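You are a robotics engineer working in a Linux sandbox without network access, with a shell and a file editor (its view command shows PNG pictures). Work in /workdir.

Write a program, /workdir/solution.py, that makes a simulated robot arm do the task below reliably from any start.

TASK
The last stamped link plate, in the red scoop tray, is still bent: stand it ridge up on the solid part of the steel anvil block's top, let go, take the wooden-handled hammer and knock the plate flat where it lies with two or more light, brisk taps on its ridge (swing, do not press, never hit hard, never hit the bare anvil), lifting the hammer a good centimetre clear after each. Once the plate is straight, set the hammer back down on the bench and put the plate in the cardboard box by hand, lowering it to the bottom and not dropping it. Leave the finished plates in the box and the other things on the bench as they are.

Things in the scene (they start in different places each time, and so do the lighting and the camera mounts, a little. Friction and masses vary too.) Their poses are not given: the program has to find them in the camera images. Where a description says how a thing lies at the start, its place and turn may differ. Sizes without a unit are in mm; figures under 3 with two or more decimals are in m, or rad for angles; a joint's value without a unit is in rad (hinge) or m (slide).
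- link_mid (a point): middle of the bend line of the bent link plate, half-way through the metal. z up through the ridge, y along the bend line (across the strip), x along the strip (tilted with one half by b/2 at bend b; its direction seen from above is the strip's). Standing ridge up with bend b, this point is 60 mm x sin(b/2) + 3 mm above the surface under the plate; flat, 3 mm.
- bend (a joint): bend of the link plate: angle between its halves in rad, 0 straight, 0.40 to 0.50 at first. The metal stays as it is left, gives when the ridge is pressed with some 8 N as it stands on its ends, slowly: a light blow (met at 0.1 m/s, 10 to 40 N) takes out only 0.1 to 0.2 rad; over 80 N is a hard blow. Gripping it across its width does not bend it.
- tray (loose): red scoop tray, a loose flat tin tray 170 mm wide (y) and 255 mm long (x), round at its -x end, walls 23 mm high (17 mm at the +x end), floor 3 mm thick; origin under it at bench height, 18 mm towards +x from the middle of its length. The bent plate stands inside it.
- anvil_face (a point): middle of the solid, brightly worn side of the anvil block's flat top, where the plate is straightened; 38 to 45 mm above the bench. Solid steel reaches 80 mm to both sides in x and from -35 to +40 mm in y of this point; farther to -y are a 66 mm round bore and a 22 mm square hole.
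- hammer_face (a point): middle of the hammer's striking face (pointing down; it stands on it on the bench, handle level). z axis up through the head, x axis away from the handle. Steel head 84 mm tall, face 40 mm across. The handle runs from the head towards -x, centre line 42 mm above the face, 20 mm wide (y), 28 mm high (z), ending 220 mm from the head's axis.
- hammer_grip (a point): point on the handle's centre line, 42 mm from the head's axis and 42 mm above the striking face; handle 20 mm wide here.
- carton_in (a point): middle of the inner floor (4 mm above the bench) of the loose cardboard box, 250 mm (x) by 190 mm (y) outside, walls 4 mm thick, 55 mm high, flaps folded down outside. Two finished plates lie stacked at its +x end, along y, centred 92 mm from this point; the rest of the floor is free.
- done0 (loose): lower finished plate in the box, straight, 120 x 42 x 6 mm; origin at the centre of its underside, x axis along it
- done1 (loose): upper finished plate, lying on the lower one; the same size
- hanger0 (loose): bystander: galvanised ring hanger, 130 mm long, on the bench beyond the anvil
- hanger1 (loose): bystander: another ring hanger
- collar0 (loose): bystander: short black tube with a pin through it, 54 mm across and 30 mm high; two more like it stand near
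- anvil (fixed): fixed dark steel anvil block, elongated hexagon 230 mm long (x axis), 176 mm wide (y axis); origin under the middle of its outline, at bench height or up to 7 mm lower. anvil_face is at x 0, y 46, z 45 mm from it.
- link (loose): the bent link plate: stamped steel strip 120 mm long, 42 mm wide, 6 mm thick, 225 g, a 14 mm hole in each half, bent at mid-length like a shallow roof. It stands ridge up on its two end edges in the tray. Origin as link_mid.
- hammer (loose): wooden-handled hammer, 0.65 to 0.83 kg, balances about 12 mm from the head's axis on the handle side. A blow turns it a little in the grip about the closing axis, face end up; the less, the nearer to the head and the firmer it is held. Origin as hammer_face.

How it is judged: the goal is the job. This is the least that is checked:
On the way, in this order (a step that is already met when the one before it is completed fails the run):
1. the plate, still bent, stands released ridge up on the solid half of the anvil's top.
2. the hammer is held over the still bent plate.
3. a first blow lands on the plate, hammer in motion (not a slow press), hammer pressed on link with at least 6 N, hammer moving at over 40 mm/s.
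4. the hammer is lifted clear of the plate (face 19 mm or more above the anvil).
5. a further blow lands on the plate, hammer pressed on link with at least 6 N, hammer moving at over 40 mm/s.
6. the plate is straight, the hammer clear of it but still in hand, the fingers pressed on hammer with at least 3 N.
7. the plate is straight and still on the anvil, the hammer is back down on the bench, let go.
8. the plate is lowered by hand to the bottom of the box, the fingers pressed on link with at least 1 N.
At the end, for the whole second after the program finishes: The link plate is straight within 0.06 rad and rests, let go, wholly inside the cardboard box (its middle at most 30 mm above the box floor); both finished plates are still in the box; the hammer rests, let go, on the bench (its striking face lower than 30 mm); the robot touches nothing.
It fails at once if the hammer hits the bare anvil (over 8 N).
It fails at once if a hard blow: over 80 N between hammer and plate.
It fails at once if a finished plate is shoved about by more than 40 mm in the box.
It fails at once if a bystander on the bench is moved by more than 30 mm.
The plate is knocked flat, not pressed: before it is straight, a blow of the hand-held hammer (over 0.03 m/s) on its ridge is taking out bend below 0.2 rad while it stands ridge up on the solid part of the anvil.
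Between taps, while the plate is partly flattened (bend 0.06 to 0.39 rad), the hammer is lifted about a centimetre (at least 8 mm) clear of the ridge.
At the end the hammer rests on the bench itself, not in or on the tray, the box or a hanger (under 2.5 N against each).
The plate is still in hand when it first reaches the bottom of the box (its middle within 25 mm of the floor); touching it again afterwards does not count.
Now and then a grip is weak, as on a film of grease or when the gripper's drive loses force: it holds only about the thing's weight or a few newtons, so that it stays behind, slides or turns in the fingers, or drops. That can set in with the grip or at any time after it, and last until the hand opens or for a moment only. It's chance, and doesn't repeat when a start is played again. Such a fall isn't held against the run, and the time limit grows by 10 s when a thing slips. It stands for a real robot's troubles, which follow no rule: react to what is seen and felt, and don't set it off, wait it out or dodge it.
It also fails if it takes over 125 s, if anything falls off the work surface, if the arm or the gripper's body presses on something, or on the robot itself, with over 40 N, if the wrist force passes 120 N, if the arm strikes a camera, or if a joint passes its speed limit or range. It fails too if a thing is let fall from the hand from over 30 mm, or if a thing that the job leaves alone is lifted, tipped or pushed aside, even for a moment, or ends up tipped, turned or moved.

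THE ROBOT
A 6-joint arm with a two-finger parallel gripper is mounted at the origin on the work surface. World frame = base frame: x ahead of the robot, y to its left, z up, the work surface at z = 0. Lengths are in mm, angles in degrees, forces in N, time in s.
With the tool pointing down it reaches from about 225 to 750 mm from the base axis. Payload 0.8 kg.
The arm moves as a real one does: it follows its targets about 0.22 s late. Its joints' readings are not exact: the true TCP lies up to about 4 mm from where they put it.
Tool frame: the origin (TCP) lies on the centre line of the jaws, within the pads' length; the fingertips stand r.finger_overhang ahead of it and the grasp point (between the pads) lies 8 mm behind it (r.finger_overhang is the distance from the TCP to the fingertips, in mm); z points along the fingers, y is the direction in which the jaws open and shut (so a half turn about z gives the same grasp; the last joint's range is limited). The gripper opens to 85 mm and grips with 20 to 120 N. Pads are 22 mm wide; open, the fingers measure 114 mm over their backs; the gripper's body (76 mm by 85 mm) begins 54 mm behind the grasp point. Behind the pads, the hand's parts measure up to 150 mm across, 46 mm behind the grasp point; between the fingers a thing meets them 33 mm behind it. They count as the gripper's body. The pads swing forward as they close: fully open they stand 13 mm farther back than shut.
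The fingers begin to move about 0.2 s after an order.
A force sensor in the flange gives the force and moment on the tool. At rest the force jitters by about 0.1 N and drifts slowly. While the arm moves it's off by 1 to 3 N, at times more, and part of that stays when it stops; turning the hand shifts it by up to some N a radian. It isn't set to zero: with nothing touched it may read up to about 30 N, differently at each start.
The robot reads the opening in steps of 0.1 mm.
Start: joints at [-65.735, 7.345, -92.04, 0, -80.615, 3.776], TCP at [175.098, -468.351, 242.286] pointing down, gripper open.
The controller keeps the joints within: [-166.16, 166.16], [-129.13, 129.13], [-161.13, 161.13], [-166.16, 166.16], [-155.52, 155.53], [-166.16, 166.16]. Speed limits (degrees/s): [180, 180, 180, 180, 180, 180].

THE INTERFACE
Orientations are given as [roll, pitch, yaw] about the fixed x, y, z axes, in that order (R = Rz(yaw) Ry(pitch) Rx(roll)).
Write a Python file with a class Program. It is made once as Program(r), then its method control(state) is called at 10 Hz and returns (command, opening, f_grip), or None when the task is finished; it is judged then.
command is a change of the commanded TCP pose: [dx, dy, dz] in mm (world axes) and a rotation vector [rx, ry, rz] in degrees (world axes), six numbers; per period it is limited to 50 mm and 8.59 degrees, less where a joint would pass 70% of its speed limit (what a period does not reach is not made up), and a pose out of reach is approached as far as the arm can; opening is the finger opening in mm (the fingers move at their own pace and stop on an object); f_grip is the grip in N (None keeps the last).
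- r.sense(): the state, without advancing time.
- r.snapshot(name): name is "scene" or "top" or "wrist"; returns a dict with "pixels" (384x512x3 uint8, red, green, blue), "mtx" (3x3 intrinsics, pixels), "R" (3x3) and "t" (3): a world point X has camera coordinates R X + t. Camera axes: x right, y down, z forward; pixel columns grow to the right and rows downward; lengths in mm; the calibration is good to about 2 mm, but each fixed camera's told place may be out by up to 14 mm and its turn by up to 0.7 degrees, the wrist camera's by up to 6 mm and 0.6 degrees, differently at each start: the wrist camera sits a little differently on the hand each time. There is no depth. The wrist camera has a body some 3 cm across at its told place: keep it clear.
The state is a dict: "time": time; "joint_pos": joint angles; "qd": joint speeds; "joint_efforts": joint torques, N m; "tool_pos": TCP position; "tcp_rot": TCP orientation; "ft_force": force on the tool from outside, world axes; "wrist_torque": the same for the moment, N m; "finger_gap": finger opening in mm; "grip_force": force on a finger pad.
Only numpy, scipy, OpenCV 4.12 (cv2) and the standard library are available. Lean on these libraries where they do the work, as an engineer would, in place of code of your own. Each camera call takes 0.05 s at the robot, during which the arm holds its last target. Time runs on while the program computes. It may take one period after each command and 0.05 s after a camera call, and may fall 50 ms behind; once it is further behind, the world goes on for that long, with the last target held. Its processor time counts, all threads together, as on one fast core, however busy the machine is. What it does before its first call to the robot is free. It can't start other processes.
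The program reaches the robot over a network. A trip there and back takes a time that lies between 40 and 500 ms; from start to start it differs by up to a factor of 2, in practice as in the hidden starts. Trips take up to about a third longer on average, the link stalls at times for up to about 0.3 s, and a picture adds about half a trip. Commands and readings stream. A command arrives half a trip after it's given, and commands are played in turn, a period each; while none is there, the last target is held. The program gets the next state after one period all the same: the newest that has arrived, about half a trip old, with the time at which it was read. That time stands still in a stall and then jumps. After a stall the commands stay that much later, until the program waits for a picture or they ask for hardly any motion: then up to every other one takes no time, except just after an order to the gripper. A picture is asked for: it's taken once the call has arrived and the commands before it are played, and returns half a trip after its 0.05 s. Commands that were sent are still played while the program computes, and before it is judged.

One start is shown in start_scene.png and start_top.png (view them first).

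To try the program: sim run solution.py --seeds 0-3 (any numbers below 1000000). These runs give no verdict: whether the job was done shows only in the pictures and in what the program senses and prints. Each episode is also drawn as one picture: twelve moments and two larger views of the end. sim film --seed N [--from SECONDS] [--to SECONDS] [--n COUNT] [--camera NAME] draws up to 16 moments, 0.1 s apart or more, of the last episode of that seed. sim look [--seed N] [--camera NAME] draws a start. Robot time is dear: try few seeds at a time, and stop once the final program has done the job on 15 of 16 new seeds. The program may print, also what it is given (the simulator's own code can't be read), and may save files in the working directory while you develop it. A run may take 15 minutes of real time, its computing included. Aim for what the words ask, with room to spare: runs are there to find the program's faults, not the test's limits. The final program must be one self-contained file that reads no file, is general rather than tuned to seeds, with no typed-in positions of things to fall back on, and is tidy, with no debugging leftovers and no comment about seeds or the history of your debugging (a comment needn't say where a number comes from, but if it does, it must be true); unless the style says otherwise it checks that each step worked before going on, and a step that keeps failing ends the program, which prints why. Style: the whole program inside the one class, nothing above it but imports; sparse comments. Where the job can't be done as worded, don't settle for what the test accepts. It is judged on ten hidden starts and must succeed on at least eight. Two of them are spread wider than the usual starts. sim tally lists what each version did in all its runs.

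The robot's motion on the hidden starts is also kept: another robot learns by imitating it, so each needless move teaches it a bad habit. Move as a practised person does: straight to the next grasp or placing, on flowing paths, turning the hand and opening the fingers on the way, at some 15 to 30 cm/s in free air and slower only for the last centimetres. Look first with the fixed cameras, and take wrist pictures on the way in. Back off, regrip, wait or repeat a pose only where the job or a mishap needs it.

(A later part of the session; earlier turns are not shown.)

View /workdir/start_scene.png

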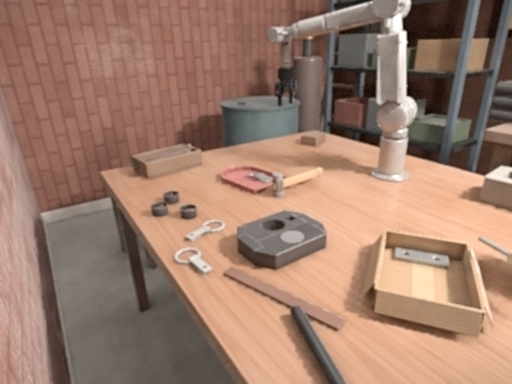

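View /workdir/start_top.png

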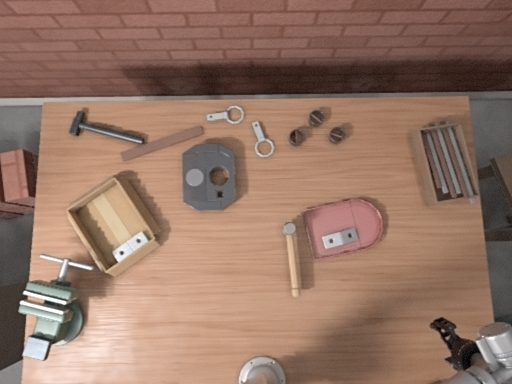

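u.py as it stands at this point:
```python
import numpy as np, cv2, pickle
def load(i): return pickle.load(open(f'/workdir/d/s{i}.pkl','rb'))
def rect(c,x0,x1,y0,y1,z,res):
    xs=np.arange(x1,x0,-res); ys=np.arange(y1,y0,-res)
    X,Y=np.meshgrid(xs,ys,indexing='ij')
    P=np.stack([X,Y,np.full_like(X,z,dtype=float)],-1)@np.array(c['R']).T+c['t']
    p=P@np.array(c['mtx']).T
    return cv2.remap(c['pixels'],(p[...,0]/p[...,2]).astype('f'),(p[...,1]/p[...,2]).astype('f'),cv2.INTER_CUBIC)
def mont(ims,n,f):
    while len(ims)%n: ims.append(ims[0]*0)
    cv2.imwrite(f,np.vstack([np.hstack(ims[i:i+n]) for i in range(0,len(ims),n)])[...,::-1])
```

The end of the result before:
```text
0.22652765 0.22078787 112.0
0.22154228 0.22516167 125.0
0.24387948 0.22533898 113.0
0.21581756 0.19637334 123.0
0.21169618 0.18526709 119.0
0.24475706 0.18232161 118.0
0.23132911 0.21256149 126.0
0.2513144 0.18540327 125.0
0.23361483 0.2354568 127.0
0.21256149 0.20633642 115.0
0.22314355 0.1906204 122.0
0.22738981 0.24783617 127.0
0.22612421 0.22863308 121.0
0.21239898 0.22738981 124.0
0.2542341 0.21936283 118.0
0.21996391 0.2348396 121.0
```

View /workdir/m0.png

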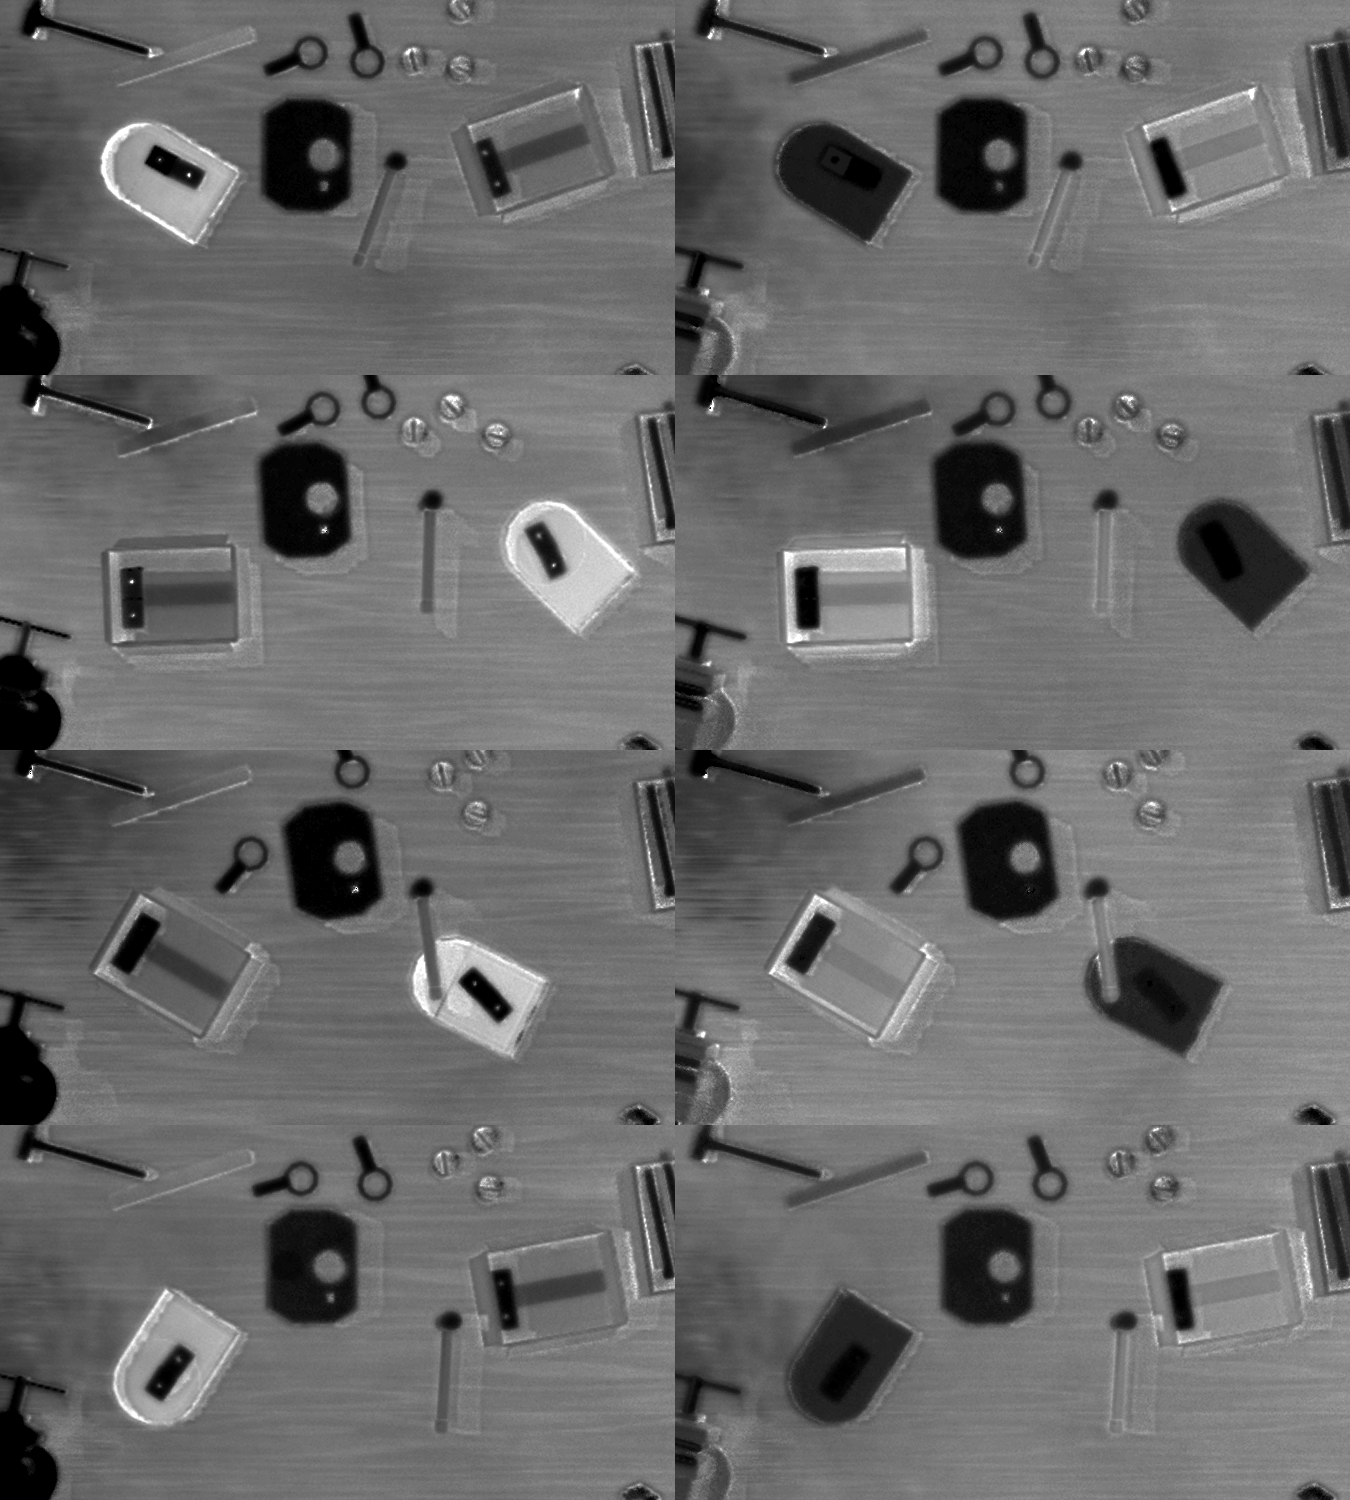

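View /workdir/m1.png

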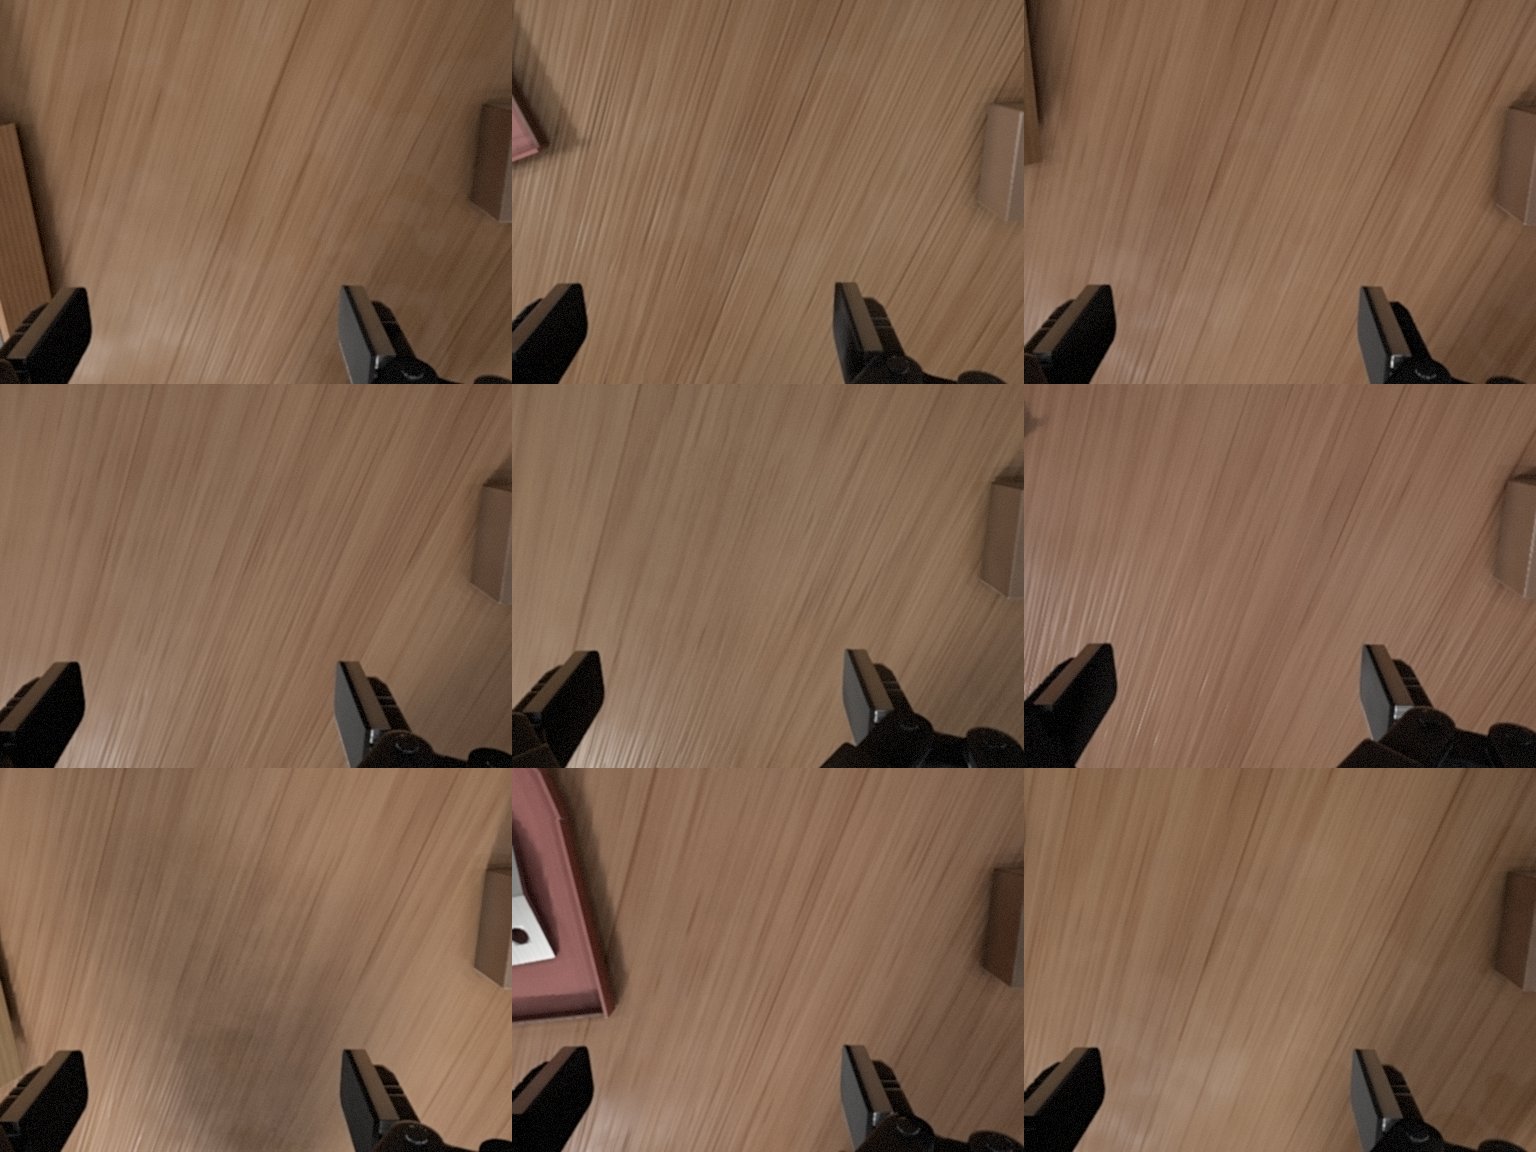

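```bash
cd /workdir; cat > t1.py <<'E'
from u import *
from scipy.spatial.transform import Rotation as Ro
ims=[]
for i in (0,3,4,5):
    d=load(i);c=d['wrist'];st=d['state']
    Rt=Ro.from_euler('xyz',st['tcp_rot'],degrees=True).as_matrix()
    Rc=np.array(c['R'])@Rt; pc=Rt.T@(-np.array(c['R']).T@c['t']-st['tool_pos'])
    print(Rc.round(4),pc)
    im=cv2.resize((255*(c['pixels'][240:]/255)**.6).astype('u1'),None,fx=3,fy=3,interpolation=cv2.INTER_CUBIC)
    for s in(-1,1):
      for x in(-11,11):
        for y in (42.7,50):
          for z in(-2,-39):
            p=c['mtx']@Rc@(np.array([x,s*y,z])-pc);p=p[:2]/p[2]
            cv2.circle(im,(int(p[0]*3+1),int((p[1]-240)*3+1)),3,(0,255,0),-1)
    ims.append(im)
mont(ims,1,'m0.png')
E
python3 t1.py
```

View /workdir/m0.png

```text
[[-1.000e-03  1.000e+00  5.000e-04]
 [-9.476e-01 -8.000e-04 -3.196e-01]
 [-3.196e-01 -8.000e-04  9.476e-01]] [  81.79809582   16.00515695 -132.78964472]
[[-1.000e-03  1.000e+00  5.000e-04]
 [-9.475e-01 -8.000e-04 -3.196e-01]
 [-3.196e-01 -8.000e-04  9.475e-01]] [  81.79778581   16.0124575  -132.77240877]
[[-1.000e-03  1.000e+00  5.000e-04]
 [-9.475e-01 -8.000e-04 -3.196e-01]
 [-3.196e-01 -8.000e-04  9.475e-01]] [  81.80044858   16.01842827 -132.75996039]
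[[-1.000e-03  1.000e+00  5.000e-04]
 [-9.476e-01 -8.000e-04 -3.195e-01]
 [-3.195e-01 -7.000e-04  9.476e-01]] [  81.81199141   16.00135697 -132.79781914]
```

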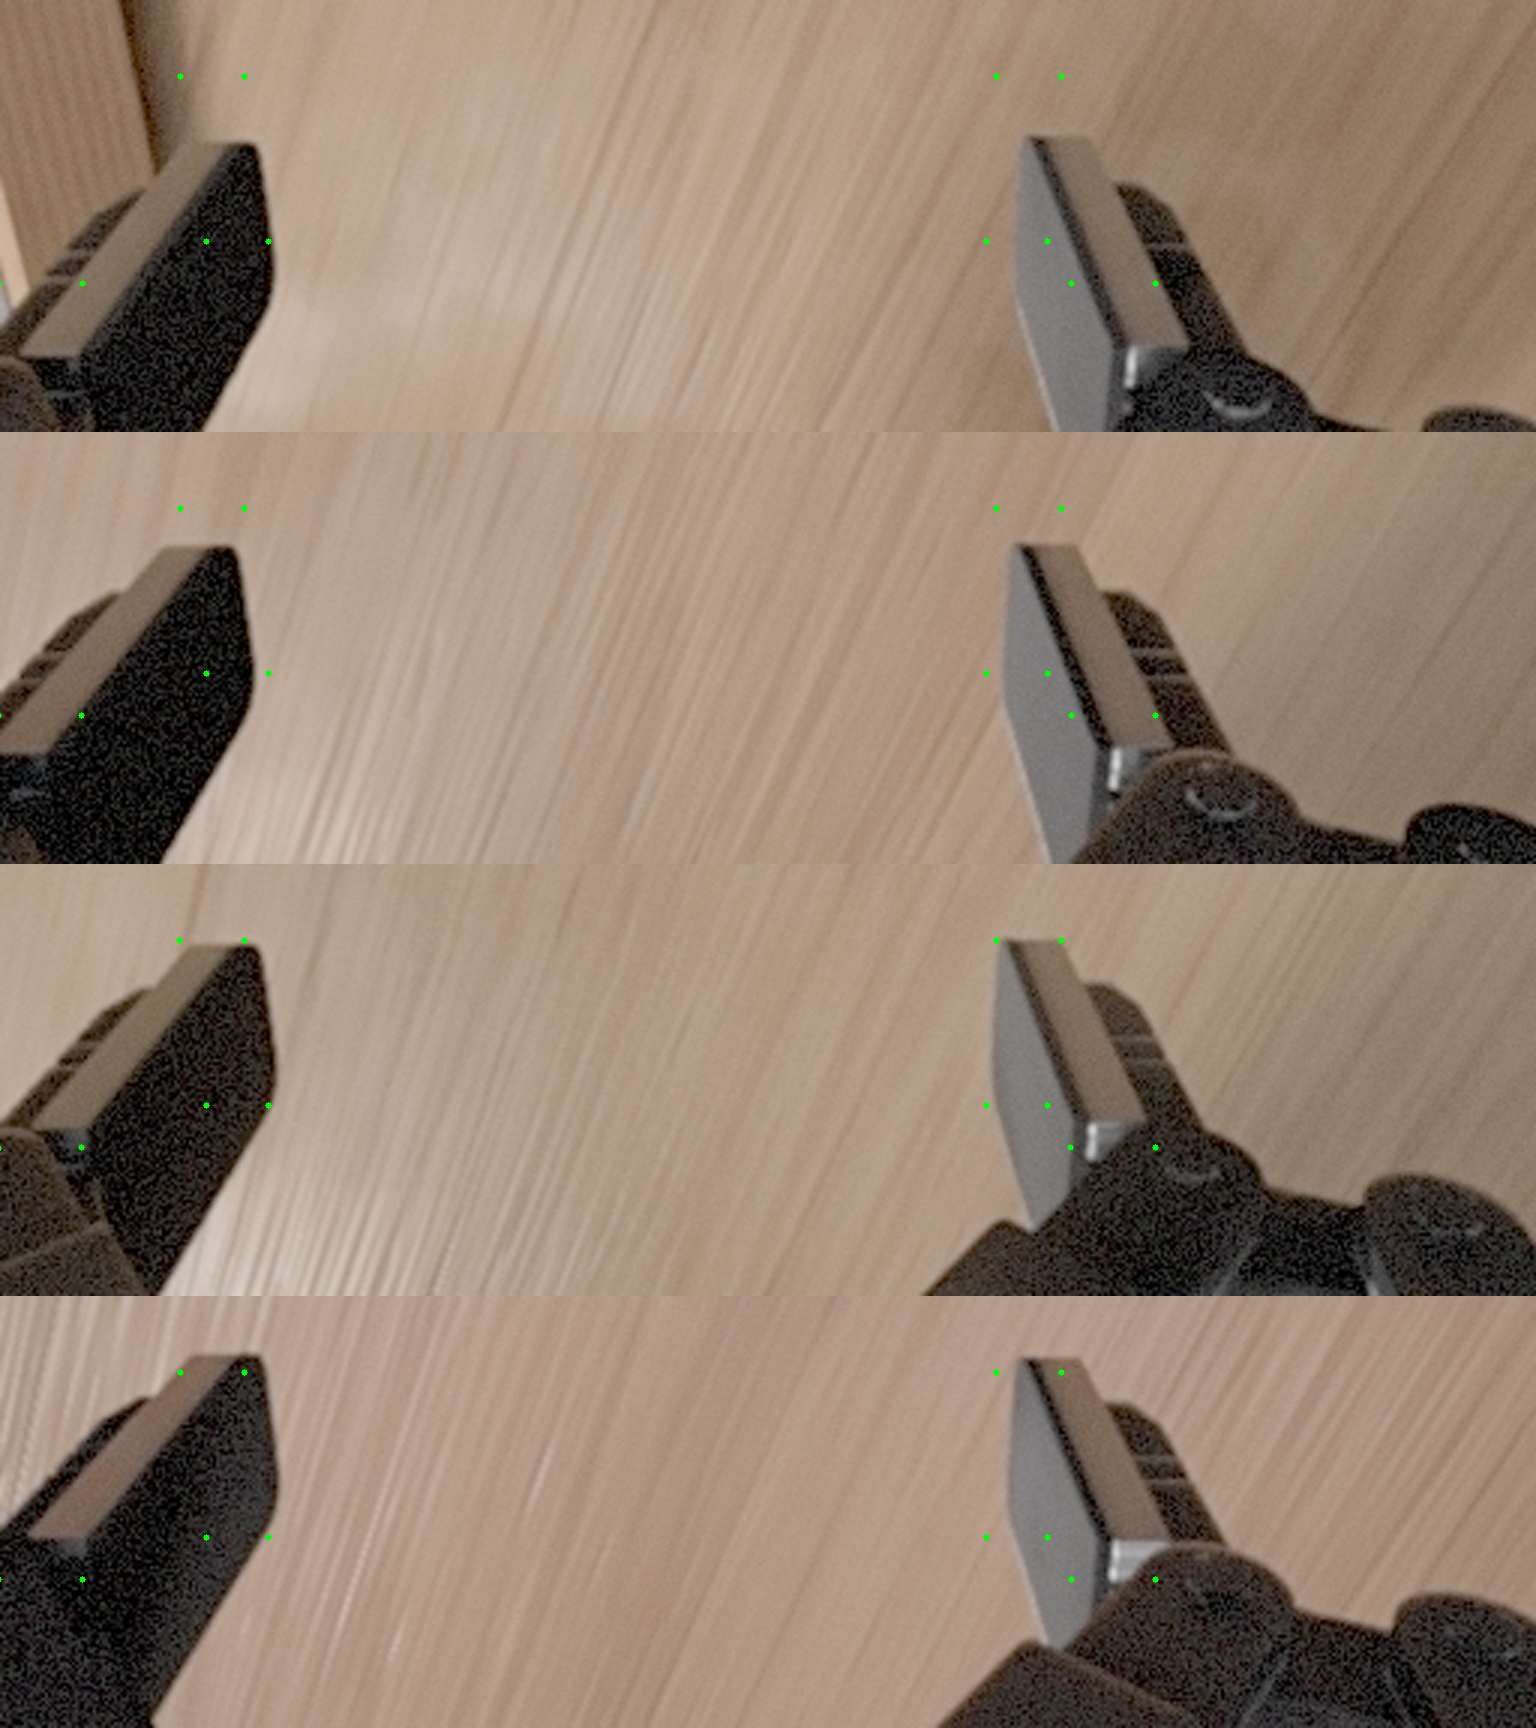

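```bash
cd /workdir; cat > base.py <<'E'
import cv2
import numpy as np
from scipy.ndimage import uniform_filter1d
from scipy.optimize import least_squares
from scipy.spatial.transform import Rotation

class Base:
    @staticmethod
    def wrap(a, period=360.0):
        return (a + period / 2) % period - period / 2
    @staticmethod
    def rz(yaw):
        c, s = np.cos(np.radians(yaw)), np.sin(np.radians(yaw))
        return np.array([[c, -s, 0], [s, c, 0], [0, 0, 1.0]])
    @staticmethod
    def project(cam, pts):
        p = (pts @ cam["R"].T + cam["t"]) @ cam["mtx"].T
        return p[..., :2] / p[..., 2:]
    def plan_view(self, cam, z, lo=(120,-720), hi=(860,720), res=4.0):
        X, Y = np.meshgrid(np.arange(lo[0], hi[0], res), np.arange(lo[1], hi[1], res), indexing="ij")
        uv = self.project(cam, np.stack([X, Y, np.full_like(X, z)], -1)).astype(np.float32)
        im = cv2.remap(cam["pixels"], uv[..., 0], uv[..., 1], cv2.INTER_LINEAR, borderMode=cv2.BORDER_REPLICATE)
        L = np.log(im.astype(np.float32) + 4)
        return dict(X=X,Y=Y,res=res,lum=L[...,1], red=L[...,0]-L[...,1], yellow=L[...,1]-L[...,2])
    def match(self, view, terms, size, angles, bonus=0):
        g = np.arange(-int(size/view['res']), int(size/view['res'])+1)*view['res']
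        dx, dy = np.meshgrid(g, g, indexing="ij")
        best=(-np.inf,)
        for a in angles:
            c, s = np.cos(np.radians(a)), np.sin(np.radians(a))
            u, v = c*dx+s*dy, c*dy-s*dx
            score = bonus
            for field, inside, outside in terms:
                i, o = inside(u,v), outside(u,v)
                k = (i/i.sum()-o/o.sum()).astype(np.float32)
                score = score + cv2.filter2D(field, -1, k)
            j = np.unravel_index(np.argmax(score), score.shape)
            if score[j]>best[0]: best=(score[j], view['X'][j], view['Y'][j], a)
        return best[0], np.array(best[1:],float)
    def coarse(self, cam):
        rect=lambda a,b,x=0,y=0:(lambda u,v:(abs(u-x)<=a)&(abs(v-y)<=b))
        frame=lambda a,b,w,x=0:(lambda u,v:rect(a+w,b+w,x)(u,v)&~rect(a,b,x)(u,v))
        disc=lambda r,x=0,y=0:(lambda u,v:np.hypot(u-x,v-y)<=r)
        steel=lambda V:np.clip((0.17-V['red'])/0.12,0,1)
        out={}
        V=self.plan_view(cam,42)
        S=steel(V)
        out['anvil']=self.match(V,[(S,lambda u,v:rect(95,75,0,-46)(u,v)&~disc(36,0,-82)(u,v),lambda u,v:disc(28,0,-82)(u,v)),(np.clip(V['lum'],3.5,5),disc(24),lambda u,v:disc(42)(u,v)&~disc(32)(u,v))],135,range(-180,180,5))
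        V=self.plan_view(cam,12)
        S=steel(V); T=np.clip((V['red']-V['yellow']-0.12)/0.12,0,1)
        out['plate']=self.match(V,[(S+T*0,rect(56,18),frame(63,24,12)),(T,frame(63,24,12),rect(56,18))],85,range(-90,90,4))
        V=self.plan_view(cam,16)
        S=steel(V); T=np.clip((V['red']-V['yellow']-0.12)/0.12,0,1); Yl=np.clip(V['yellow'],0,0.22)/.22
        far=-1.0*(np.hypot(V['X']-out['plate'][1][0],V['Y']-out['plate'][1][1])<100)
        out['done']=self.match(V,[(S-Yl,rect(56,16),frame(63,24,12))],85,range(-90,90,4),far)
        V=self.plan_view(cam,84); S=steel(V)
        H=self.plan_view(cam,52)
        W=np.clip(H['lum']+2*(H['yellow']-H['red']),0,9)
        out['hammer']=self.match(V,[(S,disc(18),lambda u,v:disc(42)(u,v)&~disc(30)(u,v)),(np.clip(W-cv2.GaussianBlur(W,(0,0),6),-.15,.15)*4,rect(85,8,-125),lambda u,v:rect(85,22,-125)(u,v)&~rect(85,13,-125)(u,v))],215,range(-180,180,3))
        return out
E
cat > t2.py <<'E'
from u import *
from base import Base
import time
b=Base();ims=[]
for i in range(16):
    c=load(i)['top'];t=time.process_time();o=b.coarse(c);print(i,round(time.process_time()-t,2),{k:(round(float(v[0]),2),v[1].tolist()) for k,v in o.items()})
    im=c['pixels'].copy()
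    for k,z,L in(('anvil',42,80),('plate',12,60),('done',16,60),('hammer',60,-220)):
        x,y,a=o[k][1];P=np.array([[0,0,0],[L,0,0]])@b.rz(a).T+[x,y,z];p=b.project(c,P).round().astype(int)
        cv2.line(im,tuple(p[0]),tuple(p[1]),(0,255,0))
    ims.append(im[80:330])
mont(ims,3,'m0.png')
E
python3 t2.py
```

View /workdir/m0.png

```text
0 1.4 {'anvil': (1.33, [500.0, 256.0, 0.0]), 'plate': (1.9, [456.0, 496.0, -90.0]), 'done': (1.81, [388.0, -200.0, 22.0]), 'hammer': (1.81, [576.0, -96.0, -3.0])}
1 1.38 {'anvil': (1.34, [628.0, 212.0, 10.0]), 'plate': (1.92, [484.0, -364.0, 46.0]), 'done': (1.81, [444.0, 400.0, -38.0]), 'hammer': (1.84, [652.0, 0.0, 3.0])}
2 1.34 {'anvil': (1.38, [120.0, 656.0, -15.0]), 'plate': (1.86, [504.0, 484.0, -14.0]), 'done': (1.74, [432.0, -464.0, -74.0]), 'hammer': (1.68, [648.0, -80.0, -15.0])}
3 1.34 {'anvil': (1.32, [676.0, 120.0, 10.0]), 'plate': (1.71, [532.0, -332.0, -78.0]), 'done': (1.6, [392.0, 292.0, -50.0]), 'hammer': (1.71, [700.0, -72.0, 0.0])}
4 1.34 {'anvil': (1.31, [588.0, 132.0, 0.0]), 'plate': (1.88, [568.0, 356.0, 62.0]), 'done': (1.73, [564.0, -284.0, 22.0]), 'hammer': (1.66, [572.0, -88.0, -21.0])}
5 1.34 {'anvil': (1.34, [648.0, 136.0, 0.0]), 'plate': (1.51, [552.0, -396.0, 30.0]), 'done': (1.8, [456.0, 436.0, 2.0]), 'hammer': (1.91, [640.0, -152.0, 0.0])}
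6 1.33 {'anvil': (1.32, [620.0, 252.0, 5.0]), 'plate': (1.79, [448.0, 452.0, 10.0]), 'done': (1.77, [400.0, -324.0, -66.0]), 'hammer': (1.72, [696.0, -20.0, 18.0])}
7 1.32 {'anvil': (1.33, [568.0, 240.0, -10.0]), 'plate': (1.79, [368.0, -416.0, -58.0]), 'done': (1.58, [488.0, 500.0, -78.0]), 'hammer': (1.68, [624.0, -156.0, 12.0])}
8 1.32 {'anvil': (1.29, [120.0, 636.0, -15.0]), 'plate': (1.85, [456.0, 468.0, -54.0]), 'done': (1.86, [552.0, -292.0, -18.0]), 'hammer': (1.64, [592.0, -84.0, 0.0])}
9 1.33 {'anvil': (1.32, [668.0, 80.0, 10.0]), 'plate': (1.96, [412.0, -272.0, 46.0]), 'done': (1.83, [512.0, 432.0, -30.0]), 'hammer': (1.8, [616.0, -136.0, 9.0])}
10 1.33 {'anvil': (1.32, [616.0, 124.0, 0.0]), 'plate': (1.88, [408.0, 364.0, -38.0]), 'done': (1.81, [552.0, -312.0, 10.0]), 'hammer': (1.75, [504.0, -188.0, -3.0])}
11 1.31 {'anvil': (1.35, [512.0, 44.0, -5.0]), 'plate': (1.94, [332.0, 304.0, -90.0]), 'done': (1.84, [636.0, -292.0, -26.0]), 'hammer': (1.62, [492.0, -180.0, 12.0])}
12 1.31 {'anvil': (1.34, [564.0, 116.0, -10.0]), 'plate': (1.96, [388.0, -252.0, 2.0]), 'done': (1.75, [440.0, 488.0, 46.0]), 'hammer': (1.46, [664.0, -140.0, -12.0])}
13 1.3 {'anvil': (1.28, [576.0, 132.0, 5.0]), 'plate': (1.95, [412.0, -428.0, -82.0]), 'done': (1.64, [620.0, 344.0, -78.0]), 'hammer': (1.81, [716.0, -60.0, 24.0])}
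14 1.33 {'anvil': (1.35, [548.0, 208.0, 5.0]), 'plate': (1.79, [408.0, -284.0, 86.0]), 'done': (1.6, [420.0, 392.0, -82.0]), 'hammer': (1.62, [512.0, -16.0, -6.0])}
15 1.35 {'anvil': (1.29, [648.0, 52.0, 5.0]), 'plate': (1.9, [436.0, 252.0, 30.0]), 'done': (1.79, [536.0, -484.0, 62.0]), 'hammer': (1.71, [604.0, -216.0, -27.0])}
```

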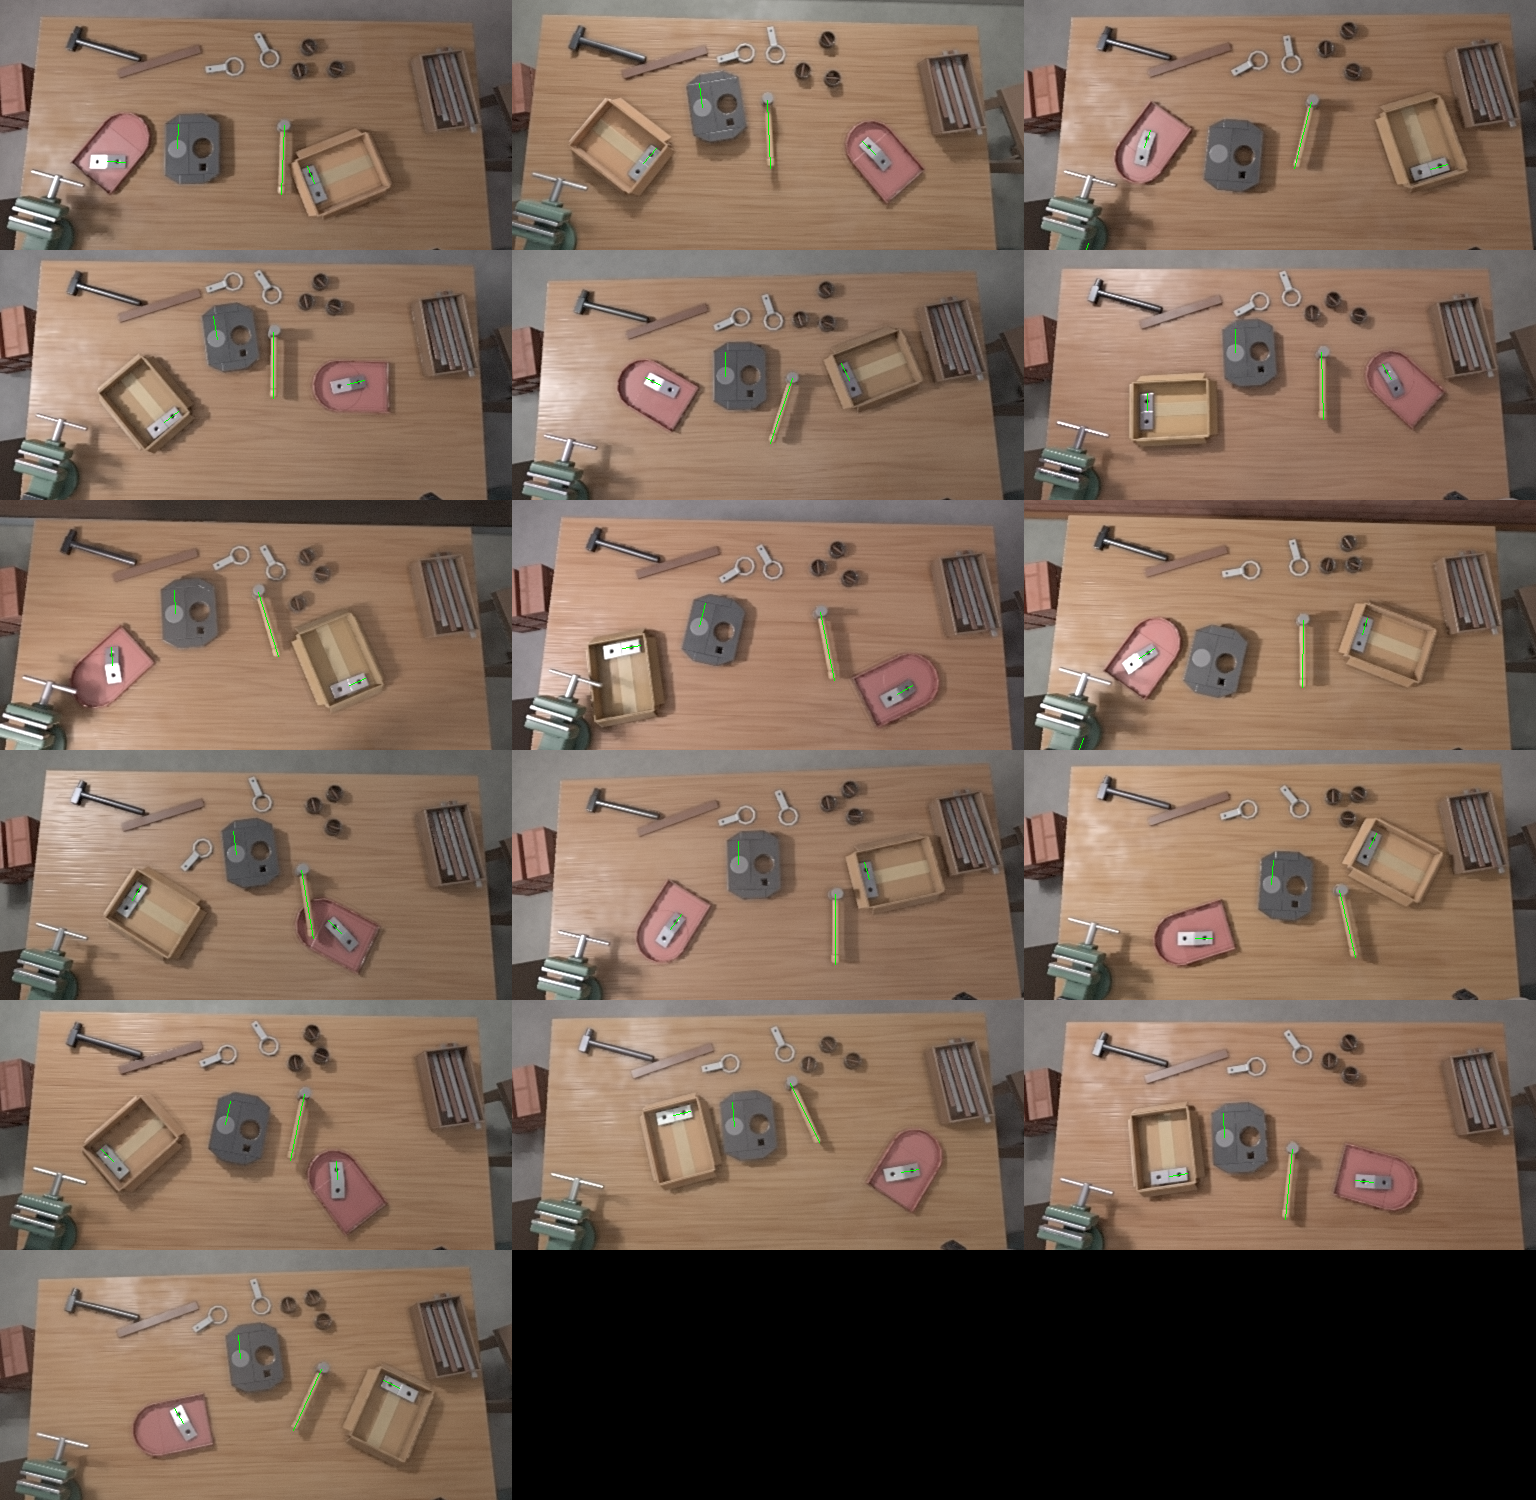

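```bash
cd /workdir; cat > ex1.py <<'E'
import sys; sys.path.insert(0,'/workdir')
from base import *
import pickle
class Program(Base):
    def __init__(s, r):
        s.r=r; s.log=[]; s.pics=[]; s.open=85; s.f=40; s.g=s.run()
    def control(s, st):
        s.st=st
        try: d=next(s.g)
        except StopIteration:
            pickle.dump((s.log,s.pics),open('/workdir/d/e_%d.pkl'%s.k,'wb')); return None
        s.log.append((st,s.cmd.copy()))
        return [*d[:3],0,0,d[3]], s.open, s.f
    def move(s,*pts,v=250):
        P=[s.cmd]+[np.array(p,float) for p in pts]
        T=np.cumsum([0]+[max(np.linalg.norm((b-a)[:3])/v,abs(b-a)[3]/70,1e-3) for a,b in zip(P,P[1:])])
        t=np.arange(-.4,T[-1]+.5,.1)
        Q=uniform_filter1d(np.stack([np.interp(t,T,np.array(P)[:,i]) for i in range(4)],1),4,axis=0,mode='nearest')
        for q in Q[3:-1]:
            d=q-s.cmd; s.cmd=q; yield d
    def wait(s,n):
        for _ in range(n): yield np.zeros(4)
    def pic(s,tag):
        c=s.r.snapshot('wrist'); s.pics.append((tag,c,s.r.sense(),s.cmd.copy()))
    def run(s):
        top=s.r.snapshot('top'); s.k=int(abs(top['t'][0]*1000)); print(s.k)
        s.cmd=np.r_[s.st['tool_pos'],s.st['tcp_rot'][2]]
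        s.pic('start'); o=s.coarse(top); s.pics.append(('top',top,o,None))
        x,y,a=o['plate'][1]
        yield from s.move([x,y,110,a]); s.pic('plate'); yield from s.wait(5); s.pic('plate2')
        x,y,a=o['anvil'][1]
        yield from s.move([x,y,160,a]); yield from s.wait(4); s.pic('anvil')
        yield from s.move([x,y-30,110,a]); yield from s.wait(4); s.pic('anvil2')
        s.open=42
        yield from s.move([x,y,65,a]); yield from s.wait(8); s.pic('anvil3')
        f0=s.st['ft_force'][2]
        while s.st['ft_force'][2]-f0<4 and s.cmd[2]>40:
            d=np.array([0,0,-.4,0]); s.cmd=s.cmd+d; yield d
        yield from s.wait(8); s.pic('touch')
        s.open=85
        yield from s.move([x,y,150,a])
        x,y,a=o['hammer'][1]
        p=np.array([x,y,0])-s.rz(a)[:,0]*42
        yield from s.move([p[0],p[1],130,a]); yield from s.wait(4); s.pic('hammer')
E
sim run ex1.py --seeds 0-1; sim run ex1.py --seeds 4-5; ls d
```

```text
seed 0: ran (23.83 s, 1.71 s of it while the program computed)
  peaks (forces smoothed over 0.04 s; joint_speed as a share of its limit): {'wrist_N': 17.55, 'joint_speed': 0.46}
  printed:
    3779
seed 1: ran (23.7 s, 1.76 s of it while the program computed)
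  peaks (forces smoothed over 0.04 s; joint_speed as a share of its limit): {'wrist_N': 16.66, 'joint_speed': 0.28}
  printed:
    9405
seed 0 drawn, picture: /workdir/pics/film_20_0.png
seed 1 drawn, picture: /workdir/pics/film_20_1.png
2 run
seed 4: ran (23.98 s, 1.68 s of it while the program computed)
  peaks (forces smoothed over 0.04 s; joint_speed as a share of its limit): {'wrist_N': 16.6, 'joint_speed': 0.25}
  printed:
    12718
seed 5: ran (24.72 s, 1.68 s of it while the program computed)
  peaks (forces smoothed over 0.04 s; joint_speed as a share of its limit): {'wrist_N': 16.92, 'joint_speed': 0.24}
  printed:
    3196
seed 4 drawn, picture: /workdir/pics/film_22_4.png
seed 5 drawn, picture: /workdir/pics/film_22_5.png
2 run
e_12718.pkl
e_3196.pkl
e_3779.pkl
e_9405.pkl
s0.pkl
s1.pkl
s10.pkl
s11.pkl
s12.pkl
s13.pkl
s14.pkl
s15.pkl
s2.pkl
s3.pkl
s4.pkl
s5.pkl
s6.pkl
s7.pkl
s8.pkl
s9.pkl
```

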